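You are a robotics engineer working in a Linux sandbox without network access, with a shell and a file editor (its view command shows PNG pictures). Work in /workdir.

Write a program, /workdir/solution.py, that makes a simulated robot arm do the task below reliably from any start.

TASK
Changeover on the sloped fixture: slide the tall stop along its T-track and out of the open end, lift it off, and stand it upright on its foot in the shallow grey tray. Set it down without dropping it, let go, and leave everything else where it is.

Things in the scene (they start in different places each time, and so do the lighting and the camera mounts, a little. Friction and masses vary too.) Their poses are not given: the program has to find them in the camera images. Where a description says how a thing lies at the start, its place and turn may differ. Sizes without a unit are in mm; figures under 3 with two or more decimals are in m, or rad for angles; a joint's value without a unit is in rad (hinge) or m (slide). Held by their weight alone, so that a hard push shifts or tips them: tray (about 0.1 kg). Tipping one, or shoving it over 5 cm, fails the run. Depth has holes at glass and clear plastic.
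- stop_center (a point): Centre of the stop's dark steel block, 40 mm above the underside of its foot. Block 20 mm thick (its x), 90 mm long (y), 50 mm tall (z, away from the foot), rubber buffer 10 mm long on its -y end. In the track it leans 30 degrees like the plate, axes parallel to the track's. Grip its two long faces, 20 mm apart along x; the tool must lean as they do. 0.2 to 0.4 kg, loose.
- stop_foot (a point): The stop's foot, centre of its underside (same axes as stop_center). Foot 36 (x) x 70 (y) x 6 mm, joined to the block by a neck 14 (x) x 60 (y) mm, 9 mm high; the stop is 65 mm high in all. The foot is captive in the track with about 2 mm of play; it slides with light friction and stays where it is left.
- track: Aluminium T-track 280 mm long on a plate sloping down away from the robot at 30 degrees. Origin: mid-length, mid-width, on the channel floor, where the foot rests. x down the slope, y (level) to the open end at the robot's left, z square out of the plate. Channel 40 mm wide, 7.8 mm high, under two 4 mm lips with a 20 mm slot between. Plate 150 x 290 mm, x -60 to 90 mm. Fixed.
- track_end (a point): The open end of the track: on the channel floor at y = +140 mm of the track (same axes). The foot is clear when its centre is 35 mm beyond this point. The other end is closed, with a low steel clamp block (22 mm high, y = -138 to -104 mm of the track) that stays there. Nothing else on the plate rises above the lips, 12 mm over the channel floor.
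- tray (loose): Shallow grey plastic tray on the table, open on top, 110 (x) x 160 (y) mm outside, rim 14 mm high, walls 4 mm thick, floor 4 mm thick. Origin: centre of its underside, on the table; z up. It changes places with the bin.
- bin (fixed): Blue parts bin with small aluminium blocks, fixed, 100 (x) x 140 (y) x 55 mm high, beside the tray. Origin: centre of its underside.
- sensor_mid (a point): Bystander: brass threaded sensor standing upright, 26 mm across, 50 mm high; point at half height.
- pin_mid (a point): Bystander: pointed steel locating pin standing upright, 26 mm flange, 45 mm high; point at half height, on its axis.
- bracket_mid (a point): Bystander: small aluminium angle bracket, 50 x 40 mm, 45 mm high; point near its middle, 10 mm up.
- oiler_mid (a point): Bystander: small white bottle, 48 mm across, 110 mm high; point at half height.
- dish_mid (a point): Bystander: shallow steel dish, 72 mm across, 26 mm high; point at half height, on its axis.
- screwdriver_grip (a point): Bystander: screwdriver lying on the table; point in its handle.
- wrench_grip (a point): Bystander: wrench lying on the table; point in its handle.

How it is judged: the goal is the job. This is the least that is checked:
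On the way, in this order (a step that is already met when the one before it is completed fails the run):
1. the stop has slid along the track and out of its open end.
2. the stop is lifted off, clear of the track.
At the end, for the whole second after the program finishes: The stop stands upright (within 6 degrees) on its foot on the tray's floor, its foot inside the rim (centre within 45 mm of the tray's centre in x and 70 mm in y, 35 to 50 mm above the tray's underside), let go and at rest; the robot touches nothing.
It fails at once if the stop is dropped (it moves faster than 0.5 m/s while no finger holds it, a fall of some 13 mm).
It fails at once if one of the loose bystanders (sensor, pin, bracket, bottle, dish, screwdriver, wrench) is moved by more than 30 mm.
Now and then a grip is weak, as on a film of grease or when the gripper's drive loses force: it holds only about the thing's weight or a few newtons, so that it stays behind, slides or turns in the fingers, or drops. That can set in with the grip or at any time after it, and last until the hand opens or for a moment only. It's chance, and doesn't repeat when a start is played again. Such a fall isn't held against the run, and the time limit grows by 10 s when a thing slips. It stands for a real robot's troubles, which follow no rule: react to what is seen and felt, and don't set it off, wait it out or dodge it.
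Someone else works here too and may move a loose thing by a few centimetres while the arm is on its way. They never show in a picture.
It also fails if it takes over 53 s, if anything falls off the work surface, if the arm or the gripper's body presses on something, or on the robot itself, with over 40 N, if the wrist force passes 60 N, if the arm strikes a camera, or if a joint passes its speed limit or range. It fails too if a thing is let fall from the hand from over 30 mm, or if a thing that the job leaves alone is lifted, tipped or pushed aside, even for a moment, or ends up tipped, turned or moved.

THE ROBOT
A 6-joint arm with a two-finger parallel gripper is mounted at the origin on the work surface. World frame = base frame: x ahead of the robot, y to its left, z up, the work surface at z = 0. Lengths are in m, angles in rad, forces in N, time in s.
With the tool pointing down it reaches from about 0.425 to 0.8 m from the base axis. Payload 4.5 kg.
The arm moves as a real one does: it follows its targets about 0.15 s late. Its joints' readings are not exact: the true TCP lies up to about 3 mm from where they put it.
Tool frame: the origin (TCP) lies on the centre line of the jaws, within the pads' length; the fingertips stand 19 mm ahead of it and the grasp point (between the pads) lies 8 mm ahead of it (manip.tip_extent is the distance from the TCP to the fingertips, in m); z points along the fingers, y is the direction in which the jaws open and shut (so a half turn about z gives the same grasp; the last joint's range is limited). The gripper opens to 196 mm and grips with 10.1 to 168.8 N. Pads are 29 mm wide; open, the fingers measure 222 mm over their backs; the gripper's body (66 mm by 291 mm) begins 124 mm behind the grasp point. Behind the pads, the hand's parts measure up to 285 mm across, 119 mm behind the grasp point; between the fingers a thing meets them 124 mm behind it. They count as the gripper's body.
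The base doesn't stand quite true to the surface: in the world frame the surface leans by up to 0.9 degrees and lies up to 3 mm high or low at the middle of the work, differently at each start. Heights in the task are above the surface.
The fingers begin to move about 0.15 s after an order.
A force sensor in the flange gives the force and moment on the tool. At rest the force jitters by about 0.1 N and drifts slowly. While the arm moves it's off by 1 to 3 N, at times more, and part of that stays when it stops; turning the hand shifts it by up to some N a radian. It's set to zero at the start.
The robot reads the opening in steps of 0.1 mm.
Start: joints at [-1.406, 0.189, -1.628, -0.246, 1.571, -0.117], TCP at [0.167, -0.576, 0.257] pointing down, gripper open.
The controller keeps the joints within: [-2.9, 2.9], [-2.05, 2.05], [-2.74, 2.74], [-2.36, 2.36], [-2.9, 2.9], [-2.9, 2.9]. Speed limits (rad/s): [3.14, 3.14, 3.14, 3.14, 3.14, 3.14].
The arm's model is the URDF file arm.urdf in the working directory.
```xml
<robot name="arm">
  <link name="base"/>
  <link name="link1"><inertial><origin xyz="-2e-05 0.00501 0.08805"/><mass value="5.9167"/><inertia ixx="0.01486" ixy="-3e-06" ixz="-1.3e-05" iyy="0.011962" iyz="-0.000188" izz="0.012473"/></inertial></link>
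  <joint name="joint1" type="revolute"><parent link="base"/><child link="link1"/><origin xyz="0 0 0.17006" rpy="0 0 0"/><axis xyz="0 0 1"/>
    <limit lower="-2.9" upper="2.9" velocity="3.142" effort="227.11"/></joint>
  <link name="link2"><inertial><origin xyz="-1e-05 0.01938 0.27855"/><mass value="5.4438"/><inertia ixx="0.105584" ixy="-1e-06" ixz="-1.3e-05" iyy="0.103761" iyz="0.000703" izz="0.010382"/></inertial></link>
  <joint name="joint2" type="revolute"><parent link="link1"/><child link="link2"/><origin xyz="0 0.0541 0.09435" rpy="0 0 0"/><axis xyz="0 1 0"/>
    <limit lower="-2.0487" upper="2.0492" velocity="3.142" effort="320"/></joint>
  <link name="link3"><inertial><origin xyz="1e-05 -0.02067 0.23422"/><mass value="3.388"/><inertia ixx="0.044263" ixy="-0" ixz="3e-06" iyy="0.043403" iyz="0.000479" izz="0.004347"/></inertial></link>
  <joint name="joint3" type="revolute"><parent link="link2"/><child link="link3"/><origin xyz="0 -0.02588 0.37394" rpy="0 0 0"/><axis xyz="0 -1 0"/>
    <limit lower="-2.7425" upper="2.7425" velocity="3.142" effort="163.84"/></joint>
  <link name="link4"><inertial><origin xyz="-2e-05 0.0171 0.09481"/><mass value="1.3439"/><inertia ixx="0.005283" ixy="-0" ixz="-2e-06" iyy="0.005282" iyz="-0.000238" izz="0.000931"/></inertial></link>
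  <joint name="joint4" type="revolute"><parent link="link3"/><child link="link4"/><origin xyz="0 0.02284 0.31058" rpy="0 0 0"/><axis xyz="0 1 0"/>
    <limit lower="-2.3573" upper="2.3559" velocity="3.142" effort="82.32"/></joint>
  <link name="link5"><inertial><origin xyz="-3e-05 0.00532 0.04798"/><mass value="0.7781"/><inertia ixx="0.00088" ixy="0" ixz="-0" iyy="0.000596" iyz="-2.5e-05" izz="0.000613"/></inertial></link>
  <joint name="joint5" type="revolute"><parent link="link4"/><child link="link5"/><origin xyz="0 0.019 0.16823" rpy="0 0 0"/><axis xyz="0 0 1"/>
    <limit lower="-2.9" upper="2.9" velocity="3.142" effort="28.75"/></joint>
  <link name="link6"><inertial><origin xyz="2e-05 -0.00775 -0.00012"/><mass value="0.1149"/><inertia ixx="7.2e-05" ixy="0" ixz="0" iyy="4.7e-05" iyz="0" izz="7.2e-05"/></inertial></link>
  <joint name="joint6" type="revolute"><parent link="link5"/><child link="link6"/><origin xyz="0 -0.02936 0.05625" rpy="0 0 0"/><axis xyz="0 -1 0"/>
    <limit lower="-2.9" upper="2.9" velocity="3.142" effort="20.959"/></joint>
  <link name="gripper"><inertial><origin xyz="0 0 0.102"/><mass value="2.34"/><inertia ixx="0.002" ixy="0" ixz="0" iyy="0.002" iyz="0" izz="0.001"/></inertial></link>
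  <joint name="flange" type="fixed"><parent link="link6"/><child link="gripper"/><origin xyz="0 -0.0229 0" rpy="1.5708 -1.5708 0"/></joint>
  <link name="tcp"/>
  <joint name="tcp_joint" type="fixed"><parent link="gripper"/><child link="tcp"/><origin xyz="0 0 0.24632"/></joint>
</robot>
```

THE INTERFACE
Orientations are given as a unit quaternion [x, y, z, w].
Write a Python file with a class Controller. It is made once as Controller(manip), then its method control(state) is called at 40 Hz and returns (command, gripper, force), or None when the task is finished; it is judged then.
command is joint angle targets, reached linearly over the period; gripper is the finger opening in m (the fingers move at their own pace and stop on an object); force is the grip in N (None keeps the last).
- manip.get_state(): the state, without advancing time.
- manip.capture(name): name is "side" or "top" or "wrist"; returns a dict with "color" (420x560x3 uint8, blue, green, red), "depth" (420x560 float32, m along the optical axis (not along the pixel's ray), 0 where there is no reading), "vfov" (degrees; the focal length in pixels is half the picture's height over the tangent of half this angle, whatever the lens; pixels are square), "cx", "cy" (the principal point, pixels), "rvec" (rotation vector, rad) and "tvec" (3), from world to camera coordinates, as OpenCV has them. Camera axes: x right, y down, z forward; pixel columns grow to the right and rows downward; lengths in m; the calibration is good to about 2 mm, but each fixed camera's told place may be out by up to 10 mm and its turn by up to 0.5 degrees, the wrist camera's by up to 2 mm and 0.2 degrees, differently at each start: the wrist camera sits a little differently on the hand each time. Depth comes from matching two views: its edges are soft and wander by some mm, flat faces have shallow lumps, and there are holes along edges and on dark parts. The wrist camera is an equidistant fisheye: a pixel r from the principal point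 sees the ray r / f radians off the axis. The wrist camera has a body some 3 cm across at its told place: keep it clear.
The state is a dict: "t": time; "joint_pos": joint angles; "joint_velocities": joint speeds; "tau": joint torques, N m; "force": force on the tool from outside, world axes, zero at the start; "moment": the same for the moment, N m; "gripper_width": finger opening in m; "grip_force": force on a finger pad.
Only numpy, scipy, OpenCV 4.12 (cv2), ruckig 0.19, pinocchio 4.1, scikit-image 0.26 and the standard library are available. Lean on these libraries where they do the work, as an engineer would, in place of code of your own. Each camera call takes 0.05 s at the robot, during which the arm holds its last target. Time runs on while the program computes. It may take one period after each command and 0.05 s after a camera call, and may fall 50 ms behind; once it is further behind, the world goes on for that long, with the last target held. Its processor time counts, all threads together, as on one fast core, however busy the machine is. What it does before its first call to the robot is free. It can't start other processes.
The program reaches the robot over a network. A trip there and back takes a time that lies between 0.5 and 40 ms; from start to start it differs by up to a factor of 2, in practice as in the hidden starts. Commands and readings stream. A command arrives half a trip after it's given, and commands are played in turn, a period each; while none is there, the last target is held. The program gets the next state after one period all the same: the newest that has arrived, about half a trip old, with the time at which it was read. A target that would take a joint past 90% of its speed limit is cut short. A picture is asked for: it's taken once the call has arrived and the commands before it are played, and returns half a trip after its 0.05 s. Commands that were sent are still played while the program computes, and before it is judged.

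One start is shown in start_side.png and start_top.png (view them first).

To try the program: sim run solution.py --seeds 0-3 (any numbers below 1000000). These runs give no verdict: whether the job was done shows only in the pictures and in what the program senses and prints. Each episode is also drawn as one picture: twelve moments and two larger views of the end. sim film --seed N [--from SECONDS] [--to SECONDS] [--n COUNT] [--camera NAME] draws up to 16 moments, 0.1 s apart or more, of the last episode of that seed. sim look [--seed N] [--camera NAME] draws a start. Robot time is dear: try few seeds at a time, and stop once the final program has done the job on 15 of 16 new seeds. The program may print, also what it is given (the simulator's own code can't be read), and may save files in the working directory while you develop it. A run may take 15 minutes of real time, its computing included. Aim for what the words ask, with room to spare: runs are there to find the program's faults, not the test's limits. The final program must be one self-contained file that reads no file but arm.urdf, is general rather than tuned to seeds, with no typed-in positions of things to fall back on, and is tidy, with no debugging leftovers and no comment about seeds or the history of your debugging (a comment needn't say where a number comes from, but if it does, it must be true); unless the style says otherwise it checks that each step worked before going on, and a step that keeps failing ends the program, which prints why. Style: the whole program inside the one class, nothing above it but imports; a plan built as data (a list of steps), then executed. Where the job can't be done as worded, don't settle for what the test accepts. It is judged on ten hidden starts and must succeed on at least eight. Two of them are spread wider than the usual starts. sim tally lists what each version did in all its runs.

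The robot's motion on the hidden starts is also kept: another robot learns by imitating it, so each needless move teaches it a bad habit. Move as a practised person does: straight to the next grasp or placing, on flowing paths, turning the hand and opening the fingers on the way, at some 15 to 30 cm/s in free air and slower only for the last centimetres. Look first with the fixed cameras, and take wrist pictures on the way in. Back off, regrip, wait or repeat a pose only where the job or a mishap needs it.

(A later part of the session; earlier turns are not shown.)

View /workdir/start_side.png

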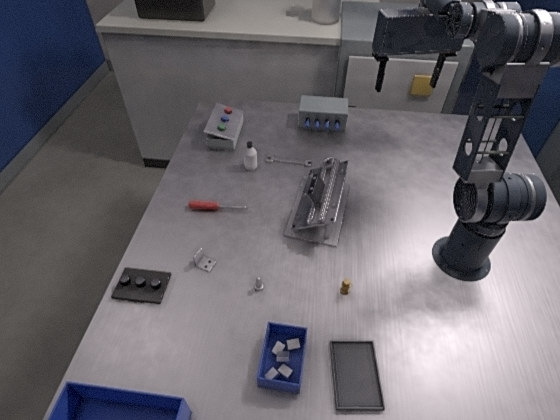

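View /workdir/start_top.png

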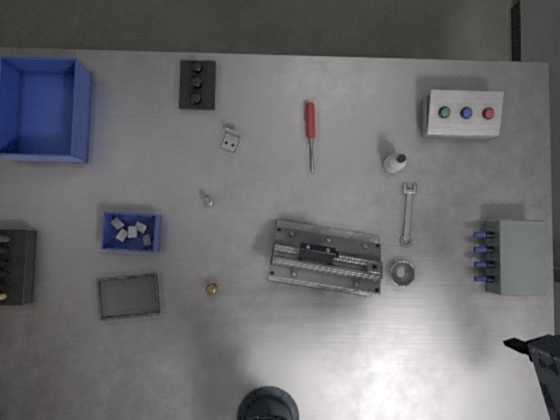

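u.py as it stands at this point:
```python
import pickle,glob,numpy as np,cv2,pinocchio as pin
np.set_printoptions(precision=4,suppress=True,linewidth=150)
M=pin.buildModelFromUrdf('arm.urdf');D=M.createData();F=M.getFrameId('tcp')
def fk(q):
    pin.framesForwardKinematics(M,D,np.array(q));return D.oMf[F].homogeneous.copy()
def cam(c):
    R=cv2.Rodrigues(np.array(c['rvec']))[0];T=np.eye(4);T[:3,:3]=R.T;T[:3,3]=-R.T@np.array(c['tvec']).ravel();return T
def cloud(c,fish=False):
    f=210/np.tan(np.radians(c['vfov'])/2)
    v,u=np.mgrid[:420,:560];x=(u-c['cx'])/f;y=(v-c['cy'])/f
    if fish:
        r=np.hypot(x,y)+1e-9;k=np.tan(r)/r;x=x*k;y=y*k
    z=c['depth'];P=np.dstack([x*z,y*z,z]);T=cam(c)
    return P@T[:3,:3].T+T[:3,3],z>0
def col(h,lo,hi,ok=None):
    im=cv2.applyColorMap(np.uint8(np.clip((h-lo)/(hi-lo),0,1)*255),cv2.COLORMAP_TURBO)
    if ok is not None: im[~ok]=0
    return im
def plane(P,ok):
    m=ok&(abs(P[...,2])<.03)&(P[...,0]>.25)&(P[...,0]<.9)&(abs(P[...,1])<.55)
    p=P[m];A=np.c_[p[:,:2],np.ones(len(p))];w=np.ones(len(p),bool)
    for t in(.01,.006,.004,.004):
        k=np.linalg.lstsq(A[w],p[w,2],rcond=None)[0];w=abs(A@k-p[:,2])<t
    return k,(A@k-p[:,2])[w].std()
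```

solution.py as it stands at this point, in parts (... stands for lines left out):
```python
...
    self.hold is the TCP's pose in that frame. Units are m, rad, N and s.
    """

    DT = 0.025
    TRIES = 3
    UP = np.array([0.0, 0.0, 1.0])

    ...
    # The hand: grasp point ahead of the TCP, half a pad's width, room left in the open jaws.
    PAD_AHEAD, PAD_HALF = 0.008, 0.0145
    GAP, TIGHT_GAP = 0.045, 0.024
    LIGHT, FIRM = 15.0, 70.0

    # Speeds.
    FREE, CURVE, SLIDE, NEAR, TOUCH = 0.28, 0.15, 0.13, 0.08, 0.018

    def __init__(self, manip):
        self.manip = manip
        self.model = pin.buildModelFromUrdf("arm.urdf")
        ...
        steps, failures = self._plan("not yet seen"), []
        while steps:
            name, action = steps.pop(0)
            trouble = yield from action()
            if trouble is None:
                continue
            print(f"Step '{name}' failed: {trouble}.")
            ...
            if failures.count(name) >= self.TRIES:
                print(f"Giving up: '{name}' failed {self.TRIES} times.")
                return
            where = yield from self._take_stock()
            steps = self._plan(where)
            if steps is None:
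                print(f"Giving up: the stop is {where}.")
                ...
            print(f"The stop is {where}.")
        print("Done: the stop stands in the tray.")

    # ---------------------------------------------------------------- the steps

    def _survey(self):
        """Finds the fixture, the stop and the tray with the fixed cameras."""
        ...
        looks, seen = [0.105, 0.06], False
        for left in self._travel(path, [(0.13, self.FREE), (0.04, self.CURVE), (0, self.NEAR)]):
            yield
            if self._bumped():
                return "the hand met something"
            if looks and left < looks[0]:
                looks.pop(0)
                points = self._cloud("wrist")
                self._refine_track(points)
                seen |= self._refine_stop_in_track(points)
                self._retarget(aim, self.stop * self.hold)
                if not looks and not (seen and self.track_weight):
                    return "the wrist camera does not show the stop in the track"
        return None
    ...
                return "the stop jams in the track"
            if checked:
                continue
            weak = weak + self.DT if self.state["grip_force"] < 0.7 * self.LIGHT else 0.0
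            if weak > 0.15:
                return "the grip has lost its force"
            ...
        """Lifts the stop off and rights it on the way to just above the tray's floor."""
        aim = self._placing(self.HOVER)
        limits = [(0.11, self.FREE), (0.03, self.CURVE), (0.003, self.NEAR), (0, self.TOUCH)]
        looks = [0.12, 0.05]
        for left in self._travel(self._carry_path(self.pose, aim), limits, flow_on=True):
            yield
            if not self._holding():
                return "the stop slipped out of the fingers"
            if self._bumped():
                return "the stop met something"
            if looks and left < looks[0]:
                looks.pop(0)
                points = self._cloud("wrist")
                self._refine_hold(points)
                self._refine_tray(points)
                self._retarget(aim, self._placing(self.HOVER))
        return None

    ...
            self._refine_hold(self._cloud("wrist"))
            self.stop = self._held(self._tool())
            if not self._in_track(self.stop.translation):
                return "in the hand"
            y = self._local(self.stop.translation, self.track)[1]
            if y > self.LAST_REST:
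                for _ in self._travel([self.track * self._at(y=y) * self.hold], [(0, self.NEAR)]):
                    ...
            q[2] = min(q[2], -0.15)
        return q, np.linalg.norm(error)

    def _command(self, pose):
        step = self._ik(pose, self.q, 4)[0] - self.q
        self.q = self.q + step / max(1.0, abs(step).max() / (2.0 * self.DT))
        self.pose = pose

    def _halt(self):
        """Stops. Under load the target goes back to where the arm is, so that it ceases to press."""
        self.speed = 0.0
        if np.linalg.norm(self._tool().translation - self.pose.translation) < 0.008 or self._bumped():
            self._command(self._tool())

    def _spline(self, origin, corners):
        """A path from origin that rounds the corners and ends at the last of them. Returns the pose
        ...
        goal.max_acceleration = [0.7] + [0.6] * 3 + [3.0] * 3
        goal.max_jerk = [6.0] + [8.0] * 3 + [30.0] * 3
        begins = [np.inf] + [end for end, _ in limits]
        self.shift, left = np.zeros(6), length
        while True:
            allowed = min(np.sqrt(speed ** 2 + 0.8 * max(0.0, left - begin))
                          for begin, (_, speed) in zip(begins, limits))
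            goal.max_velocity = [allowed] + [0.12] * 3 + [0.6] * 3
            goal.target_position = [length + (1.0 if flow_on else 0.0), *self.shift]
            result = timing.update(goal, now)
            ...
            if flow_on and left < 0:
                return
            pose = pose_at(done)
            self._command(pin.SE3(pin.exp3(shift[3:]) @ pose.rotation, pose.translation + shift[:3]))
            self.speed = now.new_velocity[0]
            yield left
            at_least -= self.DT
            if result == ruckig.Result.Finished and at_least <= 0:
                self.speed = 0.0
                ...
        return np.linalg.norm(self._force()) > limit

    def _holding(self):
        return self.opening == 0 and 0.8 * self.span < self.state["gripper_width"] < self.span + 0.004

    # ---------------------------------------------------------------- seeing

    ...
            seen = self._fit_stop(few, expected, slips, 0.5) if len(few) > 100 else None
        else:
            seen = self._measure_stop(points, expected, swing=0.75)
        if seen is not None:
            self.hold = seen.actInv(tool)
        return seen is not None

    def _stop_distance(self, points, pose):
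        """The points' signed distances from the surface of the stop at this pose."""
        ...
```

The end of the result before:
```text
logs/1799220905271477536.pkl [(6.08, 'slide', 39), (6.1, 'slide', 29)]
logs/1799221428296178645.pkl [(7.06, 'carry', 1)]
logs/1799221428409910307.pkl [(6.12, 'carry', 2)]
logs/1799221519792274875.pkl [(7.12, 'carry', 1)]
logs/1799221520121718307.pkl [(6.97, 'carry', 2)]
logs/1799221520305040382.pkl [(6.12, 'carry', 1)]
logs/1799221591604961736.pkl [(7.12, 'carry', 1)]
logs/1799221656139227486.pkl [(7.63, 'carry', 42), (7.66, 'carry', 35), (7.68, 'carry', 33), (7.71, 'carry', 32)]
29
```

```bash
cd /workdir; python3 - <<'E'
s=open('solution.py').read()
def R(a,b):
    global s
    assert s.count(a)==1,(s.count(a),a)
    s=s.replace(a,b)
R('''    DT = 0.025
''','''    class OutOfReach(Exception):
        """The arm cannot follow the path it is on."""

    DT = 0.025
''')
R('''            trouble = yield from action()
''','''            trouble = yield from self._attempt(action, "the path leaves the arm's reach")
''')
R('''            where = yield from self._take_stock()
''','''            where = yield from self._attempt(self._take_stock, "out of the arm's reach")
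''')
R('''    # ---------------------------------------------------------------- the steps
''','''    def _attempt(self, action, if_out_of_reach):
        try:
            return (yield from action())
        except self.OutOfReach:
            return if_out_of_reach

    # ---------------------------------------------------------------- the steps
''')
R('''    LIGHT, FIRM = 15.0, 70.0
''','''    LIGHT, FIRM, HARD = 15.0, 70.0, 150.0
''')
R('''0.13, 0.08, 0.018
''','''0.13, 0.08, 0.018
    JOINT_EASY, JOINT_MOST = 1.3, 2.2
''')
R('''self.state["grip_force"] < 0.7 * self.LIGHT else''','''self._grip_is_weak() else''')
R('''        looks = [0.12, 0.05]
''','''        looks, slipping = [0.12, 0.05], False
''')
R('''            if self._bumped():
                return "the stop met something"
            if looks and left < looks[0]:
                looks.pop(0)
                points = self._cloud("wrist")
                self._refine_hold(points)
                self._refine_tray(points)
                self._retarget(aim, self._placing(self.HOVER))
''','''            if self._bumped(14 if left < 0.05 else 22):
                return "the stop met something"
            if self._grip_is_weak():
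                self.grip_force, slipping = self.HARD, True
            elif slipping:
                slipping, looks = False, looks or [left + 0.01]
            if looks and left < looks[0]:
                looks.pop(0)
                points = self._cloud("wrist")
                self._refine_hold(points)
                self._refine_tray(points)
                if self._ease(self._placing(0.0)) < -0.3:
                    return "the stop cannot be stood up as it now sits in the fingers"
                self._retarget(aim, self._placing(self.HOVER))
''')
R('''                return "in the hand"
''','''                self.turn = self.turn if self.regripped else self._placing_turn()
                return "in the hand"
''')
R('''    def _command(self, pose):
        step = self._ik(pose, self.q, 4)[0] - self.q
        self.q = self.q + step / max(1.0, abs(step).max() / (2.0 * self.DT))
        self.pose = pose

''','')
R('''            self._command(self._tool())
''','''            self.q, self.pose = np.array(self.state["joint_pos"]), self._tool()
''')
R('''"""Stops. Under load the target goes back to where the arm is, so that it ceases to press."""''',
  '''"""Stops. If slow or under load, the target goes back to where the arm is, so as not to press."""''')
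R('''        self.shift, left = np.zeros(6), length
''','''        self.shift, left, joints_allow = np.zeros(6), length, np.inf
''')
R('''[allowed] + [0.12]''','''[min(allowed, joints_allow)] + [0.12]''')
R('''            self._command(pin.SE3(pin.exp3(shift[3:]) @ pose.rotation, pose.translation + shift[:3]))
            self.speed = now.new_velocity[0]
            yield left
''','''            pose = pin.SE3(pin.exp3(shift[3:]) @ pose.rotation, pose.translation + shift[:3])
            q, miss = self._ik(pose, self.q, 6)
            if miss > 0.008:
                raise self.OutOfReach
            self.pose, self.speed = pose, now.new_velocity[0]
            rate = abs(q - self.q).max() / self.DT + 1e-9
            joints_allow = max(self.speed * self.JOINT_EASY / rate, self.NEAR)
            for self.q in np.linspace(self.q, q, 2 + int(rate / self.JOINT_MOST))[1:]:
                yield left
''')
R('''0.8 * self.span < self.state["gripper_width"] < self.span + 0.004
''','''0.75 * self.span < self.state["gripper_width"] < self.span + 0.004

    def _grip_is_weak(self):
        return self.state["grip_force"] < 0.7 * self.FIRM
''')
R('''        if seen is not None:
            self.hold = seen.actInv(tool)
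        return seen is not None
''','''        between_pads = (tool * self._at(z=self.PAD_AHEAD)).translation[None]
        if seen is None or self._stop_distance(between_pads, seen)[0] > self.PAD_HALF:
            return False
        self.hold = seen.actInv(tool)
        return True
''')
open('solution.py','w').write(s)
E
cat > kin.py <<'E'
from u import *
import solution
class K(solution.Controller):
    def _survey(s):
        yield
        s.track,s.stop,s.tray=s.W;s.track_weight=1
    def _cloud(s,n): return None
    def _refine_track(s,p): pass
    def _refine_tray(s,p): pass
    def _refine_hold(s,p): return True
    def _refine_stop_in_track(s,p): return True
    def _let_go(s):
        for _ in s._travel([s._drawn_back(s.pose,.075)],[(0,.2)]): yield
    def _take_stock(s):
        yield
        return 'x'
rng=np.random.default_rng(0);bad=0;res=[]
import io,contextlib
for i in range(400):
    x,y,yaw=rng.uniform(.38,.69),rng.uniform(-.25,.12),rng.uniform(-.33,.33)
    T=pin.SE3(pin.rpy.rpyToMatrix(0,np.pi/6,yaw),np.array([x,y,.087]));c=K(None)
    tr=c._at(rng.uniform(.29,.66),rng.uniform(max(.2,y+.25),.47),yaw=rng.uniform(-.25,.25))
    c.W=(T,T*c._at(y=rng.uniform(-.05,.05)),tr)
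    q=np.array([-1.406,0.189,-1.628,-0.246,1.571,-0.117]);Q=[q];w=.19;g=0;o=io.StringIO();t=0;Z=[]
    with contextlib.redirect_stdout(o):
      while 1:
        r=c.control(dict(t=t,joint_pos=Q[-1],gripper_width=w,grip_force=g,force=np.zeros(3)));t+=.025
        if r is None: break
        Q.append(r[0]);w=max(r[1],.02);g=r[2]*(r[1]==0)
        if g: Z.append(c._local(c._held().translation,T)[2])
    Q=np.array(Q);ok='failed' not in o.getvalue();v=abs(np.diff(Q,axis=0)).max()/.025
    row=np.array([x,y,yaw,*tr.translation[:2],np.arcsin(c.hold.rotation[1,2]),c.turn,v,Q[:,2].max(),Q[:,2].min(),Q[:,3].min(),Q[:,1].min(),max(Z+[0]),t]);res.append(row)
    if not ok: bad+=1;print(row.round(2),o.getvalue()[:60].split('\n')[0])
res=np.array(res);print(bad);print(np.percentile(res,[0,5,50,95,100],axis=0).round(2))
E
python3 kin.py
```

```text
[ 0.58 -0.15 -0.3   0.3   0.42  0.    0.    1.49 -0.59 -2.27 -1.05  0.    0.06 10.2 ] Step 'set down' failed: the stop does not rest squarely on t
[ 0.61 -0.05  0.29  0.59  0.2   0.    0.    2.11 -0.61 -1.89 -0.87  0.07  0.09  9.6 ] Step 'set down' failed: the stop does not rest squarely on t
[ 0.61 -0.19  0.24  0.49  0.28  0.    0.    1.16 -0.62 -2.1  -0.97  0.14  0.08  9.73] Step 'set down' failed: the stop does not rest squarely on t
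[ 0.42 -0.    0.1   0.52  0.33  0.    0.    1.18 -1.31 -1.92 -0.89 -0.1   0.12  8.85] Step 'set down' failed: the stop does not rest squarely on t
[ 0.59 -0.01  0.12  0.43  0.27  0.    0.    1.7  -0.58 -2.27 -1.06  0.03  0.07  9.6 ] Step 'set down' failed: the stop does not rest squarely on t
[ 0.48 -0.07  0.26  0.64  0.3   0.    0.    0.76 -1.09 -1.77 -0.72  0.01  0.17  9.45] Step 'set down' failed: the stop does not rest squarely on t
[ 0.56 -0.12 -0.07  0.62  0.26  0.    0.    1.14 -0.62 -1.71 -0.78  0.13  0.09  9.35] Step 'set down' failed: the stop does not rest squarely on t
[ 0.64  0.04 -0.17  0.61  0.3   0.3   0.    2.16 -0.57 -1.84 -1.03  0.1   0.07 10.  ] Step 'set down' failed: the stop does not rest squarely on t
[ 0.52  0.04 -0.18  0.31  0.37  0.    0.    1.35 -0.9  -2.38 -1.1  -0.05  0.06 10.  ] Step 'set down' failed: the stop does not rest squarely on t
[ 0.56 -0.14  0.11  0.36  0.45  0.    0.    1.24 -0.6  -2.04 -0.95  0.12  0.07 10.15] Step 'set down' failed: the stop does not rest squarely on t
[ 0.58  0.09 -0.04  0.64  0.41  0.    0.    1.37 -0.64 -1.8  -0.59 -0.02  0.09  9.5 ] Step 'set down' failed: the stop does not rest squarely on t
[ 0.69  0.1  -0.03  0.57  0.41  0.7   0.    1.93 -0.47 -1.95 -1.38  0.06  0.07  9.83] Step 'set down' failed: the stop does not rest squarely on t
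[ 0.51  0.02  0.14  0.63  0.29  0.    0.    1.16 -0.92 -1.83 -0.73 -0.06  0.13  9.13] Step 'set down' failed: the stop does not rest squarely on t
[ 0.68 -0.24  0.24  0.65  0.46  0.7   0.    1.54 -0.15 -1.64 -0.25  0.15  0.    3.12] Step 'reach' failed: the path leaves the arm's reach.
[ 0.66  0.05 -0.01  0.38  0.44  0.7   0.    1.45 -0.5  -2.4  -1.66  0.11  0.06 10.6 ] Step 'set down' failed: the stop does not rest squarely on t
[ 0.55 -0.09  0.28  0.3   0.4   0.    0.    1.2  -0.66 -2.31 -1.07 -0.03  0.07  9.75] Step 'set down' failed: the stop does not rest squarely on t
[ 0.6  -0.24  0.17  0.48  0.45  0.    0.    1.22 -0.59 -1.77 -0.81  0.13  0.08  9.85] Step 'set down' failed: the stop does not rest squarely on t
[ 0.4  -0.12 -0.05  0.65  0.35  0.    0.    0.86 -1.28 -1.73 -0.65  0.06  0.16  9.38] Step 'set down' failed: the stop does not rest squarely on t
[ 0.66 -0.17 -0.25  0.4   0.36  0.7   0.25  0.82 -0.15 -1.63 -0.25  0.17  0.    4.  ] Step 'reach' failed: the path leaves the arm's reach.
[ 0.55 -0.14 -0.06  0.59  0.37  0.    0.    1.16 -0.62 -1.67 -0.73  0.12  0.08  9.53] Step 'set down' failed: the stop does not rest squarely on t
[ 0.55 -0.03  0.23  0.34  0.32  0.    0.    1.25 -0.62 -2.4  -1.12 -0.08  0.07  9.8 ] Step 'set down' failed: the stop does not rest squarely on t
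[ 0.64 -0.1   0.22  0.29  0.3   0.    0.    1.39 -0.63 -2.56 -1.18 -0.23  0.06 10.  ] Step 'set down' failed: the stop does not rest squarely on t
[ 0.46  0.01  0.29  0.34  0.44  0.    0.    0.96 -1.14 -2.13 -0.99 -0.06  0.08  9.65] Step 'set down' failed: the stop does not rest squarely on t
[ 0.51 -0.07  0.31  0.58  0.28  0.    0.    1.06 -1.01 -1.82 -0.84 -0.02  0.14  9.05] Step 'set down' failed: the stop does not rest squarely on t
[ 0.65 -0.06 -0.1   0.66  0.29  0.7   0.    1.71 -0.51 -1.88 -1.29  0.13  0.08  9.55] Step 'set down' failed: the stop does not rest squarely on t
[ 0.63 -0.    0.3   0.63  0.41  0.    0.    1.18 -0.62 -1.76 -0.6   0.03  0.12  9.58] Step 'set down' failed: the stop does not rest squarely on t
[ 0.42 -0.    0.14  0.35  0.34  0.    0.    1.35 -1.29 -2.35 -1.09 -0.07  0.08  9.05] Step 'set down' failed: the stop does not rest squarely on t
[ 0.56 -0.18  0.02  0.48  0.22  0.    0.    1.24 -0.59 -2.2  -1.03  0.09  0.07  9.08] Step 'set down' failed: the stop does not rest squarely on t
[ 0.38  0.04  0.32  0.51  0.34  0.    0.    0.96 -1.45 -1.93 -0.89 -0.19  0.16  9.3 ] Step 'set down' failed: the stop does not rest squarely on t
[ 0.44 -0.04  0.07  0.65  0.23  0.    0.    0.87 -1.22 -1.81 -0.76 -0.04  0.16  8.75] Step 'set down' failed: the stop does not rest squarely on t
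[ 0.43 -0.11 -0.29  0.56  0.22  0.    0.    1.28 -1.17 -1.97 -0.91  0.06  0.09  8.25] Step 'set down' failed: the stop does not rest squarely on t
[ 0.53  0.09  0.18  0.63  0.35  0.    0.    1.18 -0.75 -1.81 -0.68 -0.03  0.13  9.43] Step 'set down' failed: the stop does not rest squarely on t
[ 0.65 -0.02 -0.    0.35  0.39  0.6   0.25  1.58 -0.45 -2.54 -1.73  0.01  0.06 10.28] Step 'set down' failed: the stop does not rest squarely on t
[ 0.52 -0.06  0.19  0.32  0.36  0.    0.    0.93 -0.89 -2.37 -1.1  -0.06  0.07  9.35] Step 'set down' failed: the stop does not rest squarely on t
[ 0.53  0.12 -0.21  0.65  0.45  0.    0.    1.02 -0.78 -1.82 -0.52 -0.04  0.09  9.08] Step 'set down' failed: the stop does not rest squarely on t
[ 0.57 -0.01  0.27  0.31  0.43  0.    0.    1.2  -0.64 -2.2  -1.02  0.02  0.07 10.05] Step 'set down' failed: the stop does not rest squarely on t
[ 0.69  0.04 -0.01  0.45  0.45  0.7   0.    1.03 -0.16 -1.67 -0.25  0.09  0.    4.55] Step 'reach' failed: the path leaves the arm's reach.
[ 0.62  0.05 -0.12  0.58  0.33  0.2   0.    2.13 -0.54 -1.84 -0.98  0.06  0.07  9.8 ] Step 'set down' failed: the stop does not rest squarely on t
[ 0.55 -0.21 -0.06  0.29  0.4   0.    0.    1.13 -0.66 -2.33 -1.08 -0.07  0.06 10.1 ] Step 'set down' failed: the stop does not rest squarely on t
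[ 0.6   0.05  0.32  0.6   0.37  0.    0.    1.37 -0.61 -1.84 -0.71 -0.06  0.11  9.35] Step 'set down' failed: the stop does not rest squarely on t
[ 0.54  0.03  0.27  0.47  0.44  0.    0.    1.09 -0.75 -1.82 -0.84 -0.02  0.09  9.73] Step 'set down' failed: the stop does not rest squarely on t
[ 0.62 -0.04 -0.27  0.43  0.23  0.2   0.    2.03 -0.6  -2.43 -1.25 -0.05  0.06  9.93] Step 'set down' failed: the stop does not rest squarely on t
[ 0.51 -0.03 -0.25  0.64  0.39  0.    0.    0.84 -0.87 -1.74 -0.63  0.04  0.08  9.2 ] Step 'set down' failed: the stop does not rest squarely on t
[ 0.56 -0.24  0.14  0.5   0.42  0.    0.    1.19 -0.65 -1.78 -0.82  0.12  0.09  9.6 ] Step 'set down' failed: the stop does not rest squarely on t
[ 0.69 -0.12 -0.22  0.43  0.4   0.7   0.    1.22 -0.16 -1.63 -0.25  0.16  0.    3.6 ] Step 'reach' failed: the path leaves the arm's reach.
[ 0.42  0.02 -0.15  0.36  0.44  0.    0.    0.85 -1.31 -2.08 -0.97 -0.04  0.07  9.4 ] Step 'set down' failed: the stop does not rest squarely on t
[ 0.66 -0.22  0.13  0.41  0.25  0.7   0.25  1.61 -0.17 -1.63 -0.25  0.16  0.    2.97] Step 'reach' failed: the path leaves the arm's reach.
[ 0.48  0.1  -0.2   0.48  0.35  0.    0.    1.65 -1.04 -2.   -0.92 -0.07  0.07  9.2 ] Step 'set down' failed: the stop does not rest squarely on t
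[ 0.62 -0.04 -0.18  0.5   0.21  0.2   0.    2.11 -0.58 -2.24 -1.08  0.09  0.06  9.63] Step 'set down' failed: the stop does not rest squarely on t
[ 0.58 -0.02 -0.28  0.38  0.37  0.    0.    1.72 -0.62 -2.22 -1.03  0.06  0.06  9.78] Step 'set down' failed: the stop does not rest squarely on t
[ 0.67 -0.19  0.06  0.55  0.24  0.6   0.    2.19 -0.18 -1.64 -0.25  0.15  0.    3.1 ] Step 'reach' failed: the path leaves the arm's reach.
[ 0.66 -0.12 -0.17  0.59  0.36  0.7   0.    1.48 -0.17 -1.63 -0.25  0.17  0.    3.52] Step 'reach' failed: the path leaves the arm's reach.
[ 0.4  -0.24  0.05  0.36  0.46  0.    0.    0.84 -1.2  -2.02 -0.94 -0.1   0.08  9.58] Step 'set down' failed: the stop does not rest squarely on t
[ 0.5  -0.16  0.16  0.53  0.4   0.    0.    0.93 -0.89 -1.76 -0.81  0.1   0.12  9.58] Step 'set down' failed: the stop does not rest squarely on t
[ 0.54 -0.09 -0.3   0.36  0.46  0.    0.    1.08 -0.62 -2.04 -0.95  0.1   0.06  9.78] Step 'set down' failed: the stop does not rest squarely on t
[ 0.63 -0.11 -0.02  0.59  0.38  0.    0.    1.17 -0.52 -1.71 -0.71  0.09  0.07  9.6 ] Step 'set down' failed: the stop does not rest squarely on t
[ 0.59  0.09  0.21  0.36  0.44  0.    0.    1.45 -0.68 -2.1  -0.98 -0.04  0.06 10.13] Step 'set down' failed: the stop does not rest squarely on t
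[ 0.5  -0.18  0.29  0.33  0.2   0.    0.    0.97 -1.07 -2.67 -1.22 -0.35  0.07  8.78] Step 'set down' failed: the stop does not rest squarely on t
[ 0.46  0.06 -0.22  0.51  0.46  0.    0.    0.84 -1.13 -1.83 -0.75 -0.06  0.07  9.25] Step 'set down' failed: the stop does not rest squarely on t
[ 0.56  0.11  0.22  0.58  0.46  0.    0.    1.27 -0.59 -1.83 -0.65 -0.05  0.11  9.43] Step 'set down' failed: the stop does not rest squarely on t
[ 0.54 -0.17  0.18  0.35  0.36  0.    0.    1.13 -0.71 -2.31 -1.07 -0.03  0.07  9.5 ] Step 'set down' failed: the stop does not rest squarely on t
[ 0.62 -0.21  0.08  0.44  0.37  0.    0.    1.11 -0.63 -2.07 -0.96  0.13  0.07  9.75] Step 'set down' failed: the stop does not rest squarely on t
[ 0.61 -0.06 -0.02  0.4   0.26  0.    0.    1.79 -0.6  -2.39 -1.11 -0.06  0.06  9.73] Step 'set down' failed: the stop does not rest squarely on t
[ 0.44  0.11  0.11  0.49  0.45  0.    0.    1.15 -1.18 -1.89 -0.8  -0.13  0.1   9.43] Step 'set down' failed: the stop does not rest squarely on t
[ 0.46 -0.19  0.14  0.6   0.38  0.    0.    0.76 -1.09 -1.71 -0.7   0.08  0.16  9.38] Step 'set down' failed: the stop does not rest squarely on t
[ 0.55  0.1  -0.07  0.35  0.45  0.    0.    1.44 -0.64 -2.07 -0.96  0.01  0.06  9.93] Step 'set down' failed: the stop does not rest squarely on t
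[ 0.44 -0.01  0.19  0.51  0.28  0.    0.    1.36 -1.23 -2.03 -0.94 -0.06  0.12  8.75] Step 'set down' failed: the stop does not rest squarely on t
[ 0.63 -0.17 -0.28  0.49  0.25  0.7   0.    1.63 -0.5  -2.49 -1.78  0.11  0.06  9.7 ] Step 'set down' failed: the stop does not rest squarely on t
[ 0.63 -0.1  -0.14  0.39  0.3   0.2   0.    2.   -0.5  -2.45 -1.3  -0.06  0.06 10.05] Step 'set down' failed: the stop does not rest squarely on t
[ 0.49 -0.01  0.12  0.5   0.33  0.    0.    1.36 -1.01 -2.   -0.93 -0.02  0.09  9.13] Step 'set down' failed: the stop does not rest squarely on t
[ 0.49 -0.14  0.03  0.52  0.36  0.    0.    0.82 -0.96 -1.86 -0.86  0.08  0.09  9.23] Step 'set down' failed: the stop does not rest squarely on t
[ 0.69 -0.09  0.23  0.32  0.44  0.7   0.    1.98 -0.15 -1.67 -0.25  0.11  0.    3.35] Step 'reach' failed: the path leaves the arm's reach.
[ 0.38 -0.07 -0.21  0.65  0.44  0.    0.    0.9  -1.03 -1.78 -0.53  0.01  0.13  9.13] Step 'set down' failed: the stop does not rest squarely on t
[ 0.54  0.06  0.1   0.38  0.46  0.    0.    1.11 -0.7  -1.99 -0.92 -0.04  0.07  9.68] Step 'set down' failed: the stop does not rest squarely on t
[ 0.54 -0.18 -0.13  0.5   0.24  0.    0.    1.08 -0.67 -2.13 -0.99  0.14  0.07  9.1 ] Step 'set down' failed: the stop does not rest squarely on t
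[ 0.62 -0.02 -0.12  0.56  0.34  0.1   0.    1.61 -0.57 -1.82 -0.86  0.06  0.07  9.53] Step 'set down' failed: the stop does not rest squarely on t
[ 0.64 -0.15 -0.23  0.36  0.32  0.2   0.    2.2  -0.27 -2.5  -1.37 -0.1   0.06 10.43] Step 'set down' failed: the stop does not rest squarely on t
[ 0.62  0.07 -0.12  0.48  0.41  0.2   0.    1.9  -0.52 -2.   -1.07  0.07  0.06  9.9 ] Step 'set down' failed: the stop does not rest squarely on t
[ 0.47  0.02  0.05  0.62  0.36  0.    0.    0.86 -1.1  -1.8  -0.69 -0.02  0.14  9.45] Step 'set down' failed: the stop does not rest squarely on t
[ 0.45 -0.01 -0.16  0.61  0.3   0.    0.    1.12 -1.18 -1.78 -0.77 -0.    0.11  9.05] Step 'set down' failed: the stop does not rest squarely on t
[ 0.57  0.08 -0.22  0.35  0.35  0.    0.    2.07 -0.53 -2.34 -1.09 -0.01  0.06 10.2 ] Step 'set down' failed: the stop does not rest squarely on t
[ 0.43  0.05 -0.32  0.43  0.38  0.    0.    1.08 -1.33 -2.07 -0.96 -0.03  0.07  9.3 ] Step 'set down' failed: the stop does not rest squarely on t
[ 0.45 -0.15  0.28  0.44  0.3   0.    0.    1.01 -1.25 -2.19 -1.02 -0.02  0.12  8.98] Step 'set down' failed: the stop does not rest squarely on t
[ 0.58 -0.22  0.05  0.56  0.41  0.    0.    1.25 -0.56 -1.64 -0.73  0.16  0.08 10.  ] Step 'set down' failed: the stop does not rest squarely on t
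[ 0.41 -0.13  0.28  0.46  0.44  0.    0.    0.72 -1.41 -1.9  -0.84 -0.05  0.16  9.25] Step 'set down' failed: the stop does not rest squarely on t
[ 0.53  0.01 -0.12  0.62  0.32  0.    0.    1.35 -0.78 -1.76 -0.74  0.02  0.09  9.08] Step 'set down' failed: the stop does not rest squarely on t
[ 0.59 -0.01  0.12  0.51  0.27  0.    0.    1.88 -0.62 -2.07 -0.96  0.06  0.07  9.75] Step 'set down' failed: the stop does not rest squarely on t
[ 0.44 -0.09 -0.08  0.33  0.32  0.    0.    0.98 -1.18 -2.44 -1.13 -0.13  0.07  9.15] Step 'set down' failed: the stop does not rest squarely on t
[ 0.6  -0.16 -0.24  0.57  0.38  0.    0.    1.25 -0.56 -1.67 -0.76  0.15  0.06  9.85] Step 'set down' failed: the stop does not rest squarely on t
[ 0.59  0.03 -0.22  0.55  0.35  0.    0.    1.77 -0.53 -1.81 -0.83  0.04  0.07  9.55] Step 'set down' failed: the stop does not rest squarely on t
[ 0.46  0.1  -0.31  0.36  0.38  0.    0.    1.17 -1.14 -2.25 -1.04 -0.05  0.06  9.28] Step 'set down' failed: the stop does not rest squarely on t
[ 0.52 -0.17  0.17  0.33  0.27  0.    0.    1.04 -0.78 -2.54 -1.17 -0.21  0.07  9.33] Step 'set down' failed: the stop does not rest squarely on t
[ 0.65 -0.03  0.19  0.36  0.3   0.    0.    1.88 -0.49 -2.41 -1.12 -0.07  0.06 10.13] Step 'set down' failed: the stop does not rest squarely on t
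[ 0.53  0.05 -0.22  0.61  0.45  0.    0.    0.83 -0.89 -1.75 -0.6   0.04  0.08  9.7 ] Step 'set down' failed: the stop does not rest squarely on t
[ 0.47 -0.1   0.31  0.32  0.41  0.    0.    0.82 -1.11 -2.25 -1.05 -0.06  0.08  9.7 ] Step 'set down' failed: the stop does not rest squarely on t
[ 0.49 -0.11 -0.17  0.4   0.31  0.    0.    0.92 -0.9  -2.29 -1.06  0.01  0.06  9.28] Step 'set down' failed: the stop does not rest squarely on t
[ 0.67 -0.24 -0.29  0.3   0.38  0.7   0.75  1.9  -0.15 -1.63 -0.25  0.18  0.    3.12] Step 'reach' failed: the path leaves the arm's reach.
[ 0.63 -0.13 -0.17  0.56  0.33  0.2   0.    1.64 -0.46 -1.96 -1.08  0.15  0.07  9.93] Step 'set down' failed: the stop does not rest squarely on t
[ 0.61  0.07  0.26  0.48  0.34  0.    0.    1.82 -0.6  -2.02 -0.94 -0.02  0.07  9.9 ] Step 'set down' failed: the stop does not rest squarely on t
[ 0.64 -0.01 -0.15  0.57  0.34  0.3   0.    1.75 -0.52 -1.83 -0.9   0.1   0.07  9.83] Step 'set down' failed: the stop does not rest squarely on t
[ 0.64 -0.24  0.14  0.44  0.33  0.    0.    1.11 -0.53 -2.15 -1.    0.11  0.07  9.35] Step 'set down' failed: the stop does not rest squarely on t
[ 0.44 -0.04  0.06  0.61  0.33  0.    0.    0.81 -1.21 -1.79 -0.74 -0.01  0.15  9.2 ] Step 'set down' failed: the stop does not rest squarely on t
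[ 0.68  0.02  0.27  0.64  0.43  0.7   0.    1.76 -0.15 -1.69 -0.25  0.08  0.    3.52] Step 'reach' failed: the path leaves the arm's reach.
< truncated lines 104-302 >
...0.    0.    0.95 -0.86 -1.71 -0.76  0.08  0.13  9.15] Step 'set down' failed: the stop does not rest squarely on t
[ 0.4   0.1  -0.07  0.52  0.37  0.    0.    1.4  -1.37 -1.86 -0.85 -0.11  0.11  9.35] Step 'set down' failed: the stop does not rest squarely on t
[ 0.58 -0.14  0.33  0.33  0.35  0.    0.    1.24 -0.62 -2.37 -1.1  -0.07  0.07  9.93] Step 'set down' failed: the stop does not rest squarely on t
[ 0.65 -0.06 -0.27  0.56  0.32  0.4   0.    1.82 -0.63 -2.09 -1.34  0.14  0.06  9.83] Step 'set down' failed: the stop does not rest squarely on t
[ 0.52 -0.03 -0.04  0.51  0.39  0.    0.    0.93 -0.84 -1.81 -0.83  0.04  0.08  9.33] Step 'set down' failed: the stop does not rest squarely on t
[ 0.52  0.01  0.27  0.3   0.27  0.    0.    1.33 -0.9  -2.61 -1.2  -0.27  0.07  9.13] Step 'set down' failed: the stop does not rest squarely on t
[ 0.4  -0.01 -0.27  0.33  0.34  0.    0.    0.99 -1.39 -2.41 -1.12 -0.09  0.07  8.98] Step 'set down' failed: the stop does not rest squarely on t
[ 0.64 -0.11  0.32  0.34  0.38  0.    0.    1.14 -0.64 -2.27 -1.06  0.02  0.07  9.68] Step 'set down' failed: the stop does not rest squarely on t
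[ 0.53 -0.24 -0.3   0.4   0.23  0.    0.    1.27 -0.55 -2.44 -1.13 -0.11  0.06  9.33] Step 'set down' failed: the stop does not rest squarely on t
[ 0.58 -0.   -0.3   0.44  0.4   0.    0.    1.58 -0.57 -1.99 -0.92  0.05  0.06  9.73] Step 'set down' failed: the stop does not rest squarely on t
[ 0.5  -0.04  0.29  0.31  0.46  0.    0.    0.8  -1.05 -2.13 -0.99 -0.05  0.07  9.58] Step 'set down' failed: the stop does not rest squarely on t
[ 0.43  0.1   0.18  0.53  0.37  0.    0.    1.26 -1.22 -1.9  -0.83 -0.15  0.13  9.3 ] Step 'set down' failed: the stop does not rest squarely on t
[ 0.5   0.08  0.03  0.32  0.45  0.    0.    1.03 -0.92 -2.13 -0.99 -0.03  0.06  9.93] Step 'set down' failed: the stop does not rest squarely on t
[ 0.58  0.05 -0.14  0.47  0.46  0.    0.    1.37 -0.54 -1.75 -0.81  0.04  0.06  9.9 ] Step 'set down' failed: the stop does not rest squarely on t
[ 0.55  0.01  0.09  0.3   0.46  0.    0.    1.17 -0.65 -2.15 -1.   -0.    0.06  9.58] Step 'set down' failed: the stop does not rest squarely on t
[ 0.57 -0.19  0.33  0.58  0.38  0.    0.    1.25 -0.61 -1.68 -0.74  0.12  0.15  9.9 ] Step 'set down' failed: the stop does not rest squarely on t
[ 0.41 -0.04 -0.19  0.45  0.41  0.    0.    0.89 -1.32 -1.96 -0.91  0.02  0.07  8.95] Step 'set down' failed: the stop does not rest squarely on t
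[ 0.41 -0.14 -0.2   0.49  0.31  0.    0.    0.93 -1.23 -2.04 -0.94  0.08  0.08  8.98] Step 'set down' failed: the stop does not rest squarely on t
[ 0.51 -0.09 -0.11  0.57  0.34  0.    0.    0.89 -0.85 -1.74 -0.8   0.09  0.08  9.28] Step 'set down' failed: the stop does not rest squarely on t
[ 0.45 -0.03  0.22  0.57  0.25  0.    0.    1.19 -1.21 -1.91 -0.88 -0.04  0.14  9.08] Step 'set down' failed: the stop does not rest squarely on t
[ 0.52 -0.11  0.12  0.34  0.21  0.    0.    1.2  -0.81 -2.63 -1.2  -0.29  0.07  9.3 ] Step 'set down' failed: the stop does not rest squarely on t
[ 0.49  0.09 -0.24  0.6   0.39  0.    0.    1.26 -1.   -1.83 -0.68 -0.06  0.09  9.1 ] Step 'set down' failed: the stop does not rest squarely on t
[ 0.57 -0.17  0.17  0.43  0.34  0.    0.    1.19 -0.62 -2.15 -1.    0.09  0.07  9.45] Step 'set down' failed: the stop does not rest squarely on t
[ 0.64  0.01 -0.16  0.49  0.26  0.3   0.    2.01 -0.59 -2.23 -1.1   0.11  0.06  9.83] Step 'set down' failed: the stop does not rest squarely on t
[ 0.48  0.08 -0.2   0.54  0.34  0.    0.    1.77 -1.09 -1.85 -0.85 -0.05  0.08  9.13] Step 'set down' failed: the stop does not rest squarely on t
[ 0.56  0.12  0.06  0.45  0.4   0.    0.    1.73 -0.61 -1.99 -0.92 -0.06  0.07  9.68] Step 'set down' failed: the stop does not rest squarely on t
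[ 0.51  0.1   0.12  0.52  0.39  0.    0.    1.66 -0.88 -1.83 -0.84 -0.06  0.09  9.63] Step 'set down' failed: the stop does not rest squarely on t
[ 0.53 -0.08 -0.02  0.42  0.39  0.    0.    1.1  -0.69 -2.06 -0.95  0.1   0.07  9.43] Step 'set down' failed: the stop does not rest squarely on t
[ 0.39 -0.09  0.33  0.54  0.36  0.    0.    0.72 -1.48 -1.93 -0.83 -0.1   0.19  8.9 ] Step 'set down' failed: the stop does not rest squarely on t
[ 0.4  -0.02  0.21  0.42  0.34  0.    0.    1.23 -1.38 -2.17 -1.01 -0.08  0.11  9.08] Step 'set down' failed: the stop does not rest squarely on t
[ 0.58 -0.25 -0.3   0.48  0.25  0.    0.    1.71 -0.53 -2.16 -1.01  0.12  0.06  9.6 ] Step 'set down' failed: the stop does not rest squarely on t
[ 0.55  0.02 -0.2   0.61  0.44  0.    0.    1.01 -0.7  -1.73 -0.61  0.06  0.08  9.75] Step 'set down' failed: the stop does not rest squarely on t
[ 0.51 -0.23  0.31  0.35  0.44  0.    0.    1.   -0.87 -2.12 -0.99 -0.03  0.09  9.88] Step 'set down' failed: the stop does not rest squarely on t
[ 0.4  -0.04 -0.07  0.33  0.23  0.    0.    1.27 -1.32 -2.6  -1.19 -0.27  0.07  9.03] Step 'set down' failed: the stop does not rest squarely on t
[ 0.46  0.11  0.14  0.56  0.47  0.    0.    0.84 -1.07 -1.9  -0.67 -0.15  0.13  9.43] Step 'set down' failed: the stop does not rest squarely on t
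[ 0.41  0.   -0.15  0.6   0.45  0.    0.    0.86 -1.21 -1.8  -0.62 -0.03  0.12  9.45] Step 'set down' failed: the stop does not rest squarely on t
[ 0.49  0.1   0.24  0.61  0.43  0.    0.    0.88 -0.96 -1.86 -0.62 -0.1   0.15  9.75] Step 'set down' failed: the stop does not rest squarely on t
[ 0.67 -0.22 -0.09  0.63  0.28  0.7   0.    1.68 -0.17 -1.63 -0.25  0.17  0.    2.97] Step 'reach' failed: the path leaves the arm's reach.
[ 0.51 -0.18  0.25  0.64  0.37  0.    0.    0.95 -0.89 -1.7  -0.65  0.1   0.18  9.63] Step 'set down' failed: the stop does not rest squarely on t
[ 0.69  0.06  0.15  0.32  0.45  0.7   0.    2.02 -0.19 -1.71 -0.25  0.05  0.    3.85] Step 'reach' failed: the path leaves the arm's reach.
[ 0.53 -0.22 -0.13  0.44  0.3   0.    0.    1.07 -0.69 -2.21 -1.03  0.06  0.06  9.13] Step 'set down' failed: the stop does not rest squarely on t
[ 0.51 -0.19  0.27  0.34  0.36  0.    0.    0.94 -0.9  -2.31 -1.07 -0.08  0.08  9.58] Step 'set down' failed: the stop does not rest squarely on t
[ 0.43 -0.02  0.28  0.38  0.46  0.    0.    0.78 -1.33 -2.   -0.93 -0.1   0.11  9.35] Step 'set down' failed: the stop does not rest squarely on t
[ 0.54 -0.19 -0.28  0.3   0.21  0.    0.    1.45 -0.59 -2.69 -1.19 -0.39  0.06  8.95] Step 'set down' failed: the path leaves the arm's reach.
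[ 0.6  -0.1  -0.01  0.34  0.39  0.    0.    1.33 -0.62 -2.24 -1.04  0.04  0.06  9.88] Step 'set down' failed: the stop does not rest squarely on t
[ 0.59 -0.01 -0.32  0.59  0.38  0.1   0.    1.28 -0.63 -1.7  -0.81  0.08  0.07  9.45] Step 'set down' failed: the stop does not rest squarely on t
[ 0.45 -0.03  0.31  0.6   0.45  0.    0.    0.68 -1.21 -1.8  -0.62 -0.03  0.19  9.93] Step 'set down' failed: the stop does not rest squarely on t
[ 0.59  0.06 -0.14  0.46  0.35  0.    0.    2.   -0.56 -2.05 -0.95  0.    0.06  9.7 ] Step 'set down' failed: the stop does not rest squarely on t
[ 0.59 -0.05  0.22  0.38  0.38  0.    0.    1.26 -0.59 -2.18 -1.01  0.02  0.07  9.28] Step 'set down' failed: the stop does not rest squarely on t
[ 0.6   0.07 -0.11  0.42  0.32  0.1   0.    2.03 -0.55 -2.27 -1.13  0.02  0.06  9.85] Step 'set down' failed: the stop does not rest squarely on t
[ 0.51  0.08  0.21  0.57  0.38  0.    0.    1.33 -0.88 -1.85 -0.75 -0.08  0.12  9.43] Step 'set down' failed: the stop does not rest squarely on t
[ 0.68 -0.2   0.2   0.45  0.27  0.    0.    1.51 -0.15 -2.23 -1.04  0.07  0.07  9.65] Step 'set down' failed: the stop does not rest squarely on t
[ 0.39  0.07 -0.08  0.62  0.37  0.    0.    0.83 -1.33 -1.86 -0.68 -0.1   0.15  9.45] Step 'set down' failed: the stop does not rest squarely on t
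[ 0.48 -0.01  0.18  0.34  0.26  0.    0.    1.33 -1.02 -2.53 -1.17 -0.2   0.07  9.4 ] Step 'set down' failed: the stop does not rest squarely on t
[ 0.46  0.09  0.27  0.52  0.46  0.    0.    0.89 -1.12 -1.86 -0.74 -0.1   0.13  9.83] Step 'set down' failed: the stop does not rest squarely on t
[ 0.49  0.08 -0.31  0.61  0.39  0.    0.    1.15 -1.03 -1.79 -0.67 -0.01  0.08  9.03] Step 'set down' failed: the stop does not rest squarely on t
[ 0.41  0.02 -0.25  0.64  0.37  0.    0.    0.9  -1.25 -1.78 -0.64 -0.01  0.12  9.15] Step 'set down' failed: the stop does not rest squarely on t
[ 0.42  0.05 -0.29  0.31  0.32  0.    0.    1.13 -1.33 -2.5  -1.15 -0.16  0.06  8.95] Step 'set down' failed: the stop does not rest squarely on t
[ 0.59  0.04  0.17  0.31  0.34  0.    0.    1.54 -0.62 -2.44 -1.13 -0.1   0.06 10.  ] Step 'set down' failed: the stop does not rest squarely on t
[ 0.6   0.11  0.28  0.63  0.41  0.    0.    1.35 -0.6  -1.81 -0.61 -0.03  0.11  9.98] Step 'set down' failed: the stop does not rest squarely on t
[ 0.39 -0.05 -0.18  0.42  0.27  0.    0.    1.39 -1.36 -2.32 -1.08 -0.03  0.08  8.63] Step 'set down' failed: the stop does not rest squarely on t
[ 0.45 -0.22  0.3   0.53  0.3   0.    0.    0.78 -1.12 -1.96 -0.91  0.01  0.16  9.13] Step 'set down' failed: the stop does not rest squarely on t
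[ 0.48 -0.24 -0.23  0.47  0.22  0.    0.    1.01 -0.76 -2.26 -1.05  0.03  0.07  8.85] Step 'set down' failed: the stop does not rest squarely on t
[ 0.65 -0.17 -0.09  0.39  0.28  0.    0.    2.09 -0.17 -2.37 -1.1  -0.04  0.06 10.2 ] Step 'set down' failed: the stop does not rest squarely on t
[ 0.63 -0.19 -0.03  0.46  0.37  0.    0.    1.39 -0.4  -2.01 -0.93  0.14  0.06 10.  ] Step 'set down' failed: the stop does not rest squarely on t
[ 0.44  0.1  -0.09  0.34  0.41  0.    0.    1.04 -1.2  -2.2  -1.02 -0.11  0.07  9.35] Step 'set down' failed: the stop does not rest squarely on t
[ 0.59 -0.03 -0.32  0.45  0.36  0.1   0.    1.64 -0.62 -2.13 -1.06  0.11  0.06  9.98] Step 'set down' failed: the stop does not rest squarely on t
[ 0.67 -0.08 -0.27  0.45  0.43  0.7   0.    1.56 -0.5  -2.36 -2.05  0.17  0.06 10.55] Step 'set down' failed: the stop does not rest squarely on t
[ 0.68 -0.22 -0.11  0.45  0.33  0.7   0.    2.05 -0.15 -1.63 -0.25  0.17  0.    3.07] Step 'reach' failed: the path leaves the arm's reach.
[ 0.5  -0.24 -0.11  0.3   0.34  0.    0.    1.34 -0.56 -2.47 -1.14 -0.18  0.06  9.8 ] Step 'set down' failed: the stop does not rest squarely on t
[ 0.51  0.09  0.22  0.56  0.43  0.    0.    0.98 -0.89 -1.85 -0.71 -0.08  0.12  9.63] Step 'set down' failed: the stop does not rest squarely on t
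[ 0.66  0.02 -0.1   0.5   0.39  0.4   0.    1.78 -0.56 -2.04 -1.14  0.09  0.06 10.08] Step 'set down' failed: the stop does not rest squarely on t
[ 0.64  0.02  0.33  0.42  0.37  0.    0.    1.48 -0.49 -2.12 -0.98  0.03  0.07 10.35] Step 'set down' failed: the stop does not rest squarely on t
[ 0.55 -0.08 -0.15  0.52  0.39  0.    0.    1.15 -0.6  -1.79 -0.82  0.07  0.07  9.28] Step 'set down' failed: the stop does not rest squarely on t
[ 0.52  0.01 -0.21  0.53  0.29  0.    0.    1.52 -0.83 -1.96 -0.91  0.02  0.07  9.15] Step 'set down' failed: the stop does not rest squarely on t
[ 0.42  0.09 -0.01  0.63  0.45  0.    0.    0.79 -1.09 -1.88 -0.56 -0.13  0.15  9.48] Step 'set down' failed: the stop does not rest squarely on t
[ 0.65  0.12 -0.16  0.58  0.41  0.4   0.    2.14 -0.55 -1.88 -1.29  0.07  0.07 10.25] Step 'set down' failed: the stop does not rest squarely on t
[ 0.43  0.02  0.03  0.35  0.39  0.    0.    1.05 -1.26 -2.24 -1.04 -0.06  0.07  8.95] Step 'set down' failed: the stop does not rest squarely on t
[ 0.49  0.03 -0.    0.59  0.35  0.    0.    1.19 -1.02 -1.78 -0.75 -0.01  0.11  9.05] Step 'set down' failed: the stop does not rest squarely on t
[ 0.6   0.09 -0.28  0.51  0.41  0.2   0.    1.52 -0.66 -1.9  -0.99  0.06  0.06  9.95] Step 'set down' failed: the stop does not rest squarely on t
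[ 0.58 -0.14  0.08  0.59  0.23  0.    0.    1.29 -0.63 -1.84 -0.85  0.12  0.09  9.3 ] Step 'set down' failed: the stop does not rest squarely on t
[ 0.62 -0.06  0.07  0.44  0.33  0.    0.    1.56 -0.59 -2.15 -1.    0.05  0.06  9.65] Step 'set down' failed: the stop does not rest squarely on t
[ 0.46 -0.03  0.12  0.4   0.25  0.    0.    1.43 -1.14 -2.4  -1.11 -0.08  0.08  9.23] Step 'set down' failed: the stop does not rest squarely on t
[ 0.53 -0.12 -0.23  0.62  0.27  0.    0.    1.06 -0.67 -1.7  -0.78  0.13  0.08  9.13] Step 'set down' failed: the stop does not rest squarely on t
[ 0.46 -0.1  -0.17  0.42  0.35  0.    0.    0.9  -1.05 -2.17 -1.01  0.07  0.07  9.1 ] Step 'set down' failed: the stop does not rest squarely on t
[ 0.46 -0.09  0.02  0.4   0.21  0.    0.    1.47 -1.1  -2.46 -1.14 -0.13  0.07  8.95] Step 'set down' failed: the stop does not rest squarely on t
[ 0.54 -0.21 -0.24  0.54  0.26  0.    0.    1.2  -0.57 -1.98 -0.91  0.16  0.07  9.18] Step 'set down' failed: the stop does not rest squarely on t
[ 0.54  0.08 -0.02  0.63  0.42  0.    0.    1.2  -0.67 -1.8  -0.61 -0.02  0.1   9.55] Step 'set down' failed: the stop does not rest squarely on t
[ 0.58  0.08  0.06  0.55  0.36  0.    0.    1.84 -0.65 -1.83 -0.82 -0.05  0.08  9.1 ] Step 'set down' failed: the stop does not rest squarely on t
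[ 0.44 -0.13 -0.06  0.59  0.28  0.    0.    0.85 -1.14 -1.78 -0.82  0.08  0.12  9.  ] Step 'set down' failed: the stop does not rest squarely on t
[ 0.64 -0.23  0.02  0.55  0.33  0.    0.    1.16 -0.17 -1.83 -0.85  0.16  0.07  9.5 ] Step 'set down' failed: the stop does not rest squarely on t
[ 0.6  -0.19 -0.24  0.52  0.32  0.    0.    1.52 -0.54 -1.93 -0.89  0.15  0.06  9.58] Step 'set down' failed: the stop does not rest squarely on t
[ 0.47 -0.07  0.23  0.32  0.35  0.    0.    1.   -1.09 -2.38 -1.1  -0.09  0.07  9.23] Step 'set down' failed: the stop does not rest squarely on t
[ 0.6  -0.18 -0.11  0.29  0.29  0.    0.    1.61 -0.65 -2.58 -1.19 -0.25  0.06 10.28] Step 'set down' failed: the stop does not rest squarely on t
[ 0.66 -0.09 -0.    0.4   0.45  0.7   0.    2.06 -0.15 -1.65 -0.25  0.13  0.    3.67] Step 'reach' failed: the path leaves the arm's reach.
[ 0.54 -0.13  0.12  0.58  0.44  0.    0.    1.32 -0.56 -1.67 -0.67  0.12  0.11  9.95] Step 'set down' failed: the stop does not rest squarely on t
[ 0.46 -0.13 -0.15  0.36  0.28  0.    0.    0.93 -1.02 -2.46 -1.14 -0.13  0.06  9.15] Step 'set down' failed: the stop does not rest squarely on t
[ 0.56 -0.05  0.21  0.54  0.42  0.    0.    1.23 -0.61 -1.72 -0.76  0.07  0.1   9.88] Step 'set down' failed: the stop does not rest squarely on t
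[ 0.49 -0.15 -0.19  0.53  0.42  0.    0.    0.9  -0.84 -1.69 -0.77  0.13  0.07  9.55] Step 'set down' failed: the stop does not rest squarely on t
400
[[ 0.38 -0.25 -0.33  0.29  0.2   0.    0.    0.68 -1.48 -2.69 -2.05 -0.39  0.    2.77]
 [ 0.4  -0.23 -0.3   0.3   0.22  0.    0.    0.79 -1.35 -2.51 -1.21 -0.19  0.    3.34]
 [ 0.54 -0.05 -0.    0.47  0.36  0.    0.    1.22 -0.69 -1.98 -0.93  0.01  0.07  9.43]
 [ 0.67  0.1   0.3   0.63  0.46  0.7   0.    2.06 -0.17 -1.64 -0.25  0.16  0.15 10.18]
 [ 0.69  0.12  0.33  0.66  0.47  0.7   0.75  2.2  -0.15 -1.63 -0.25  0.19  0.19 10.83]]
```

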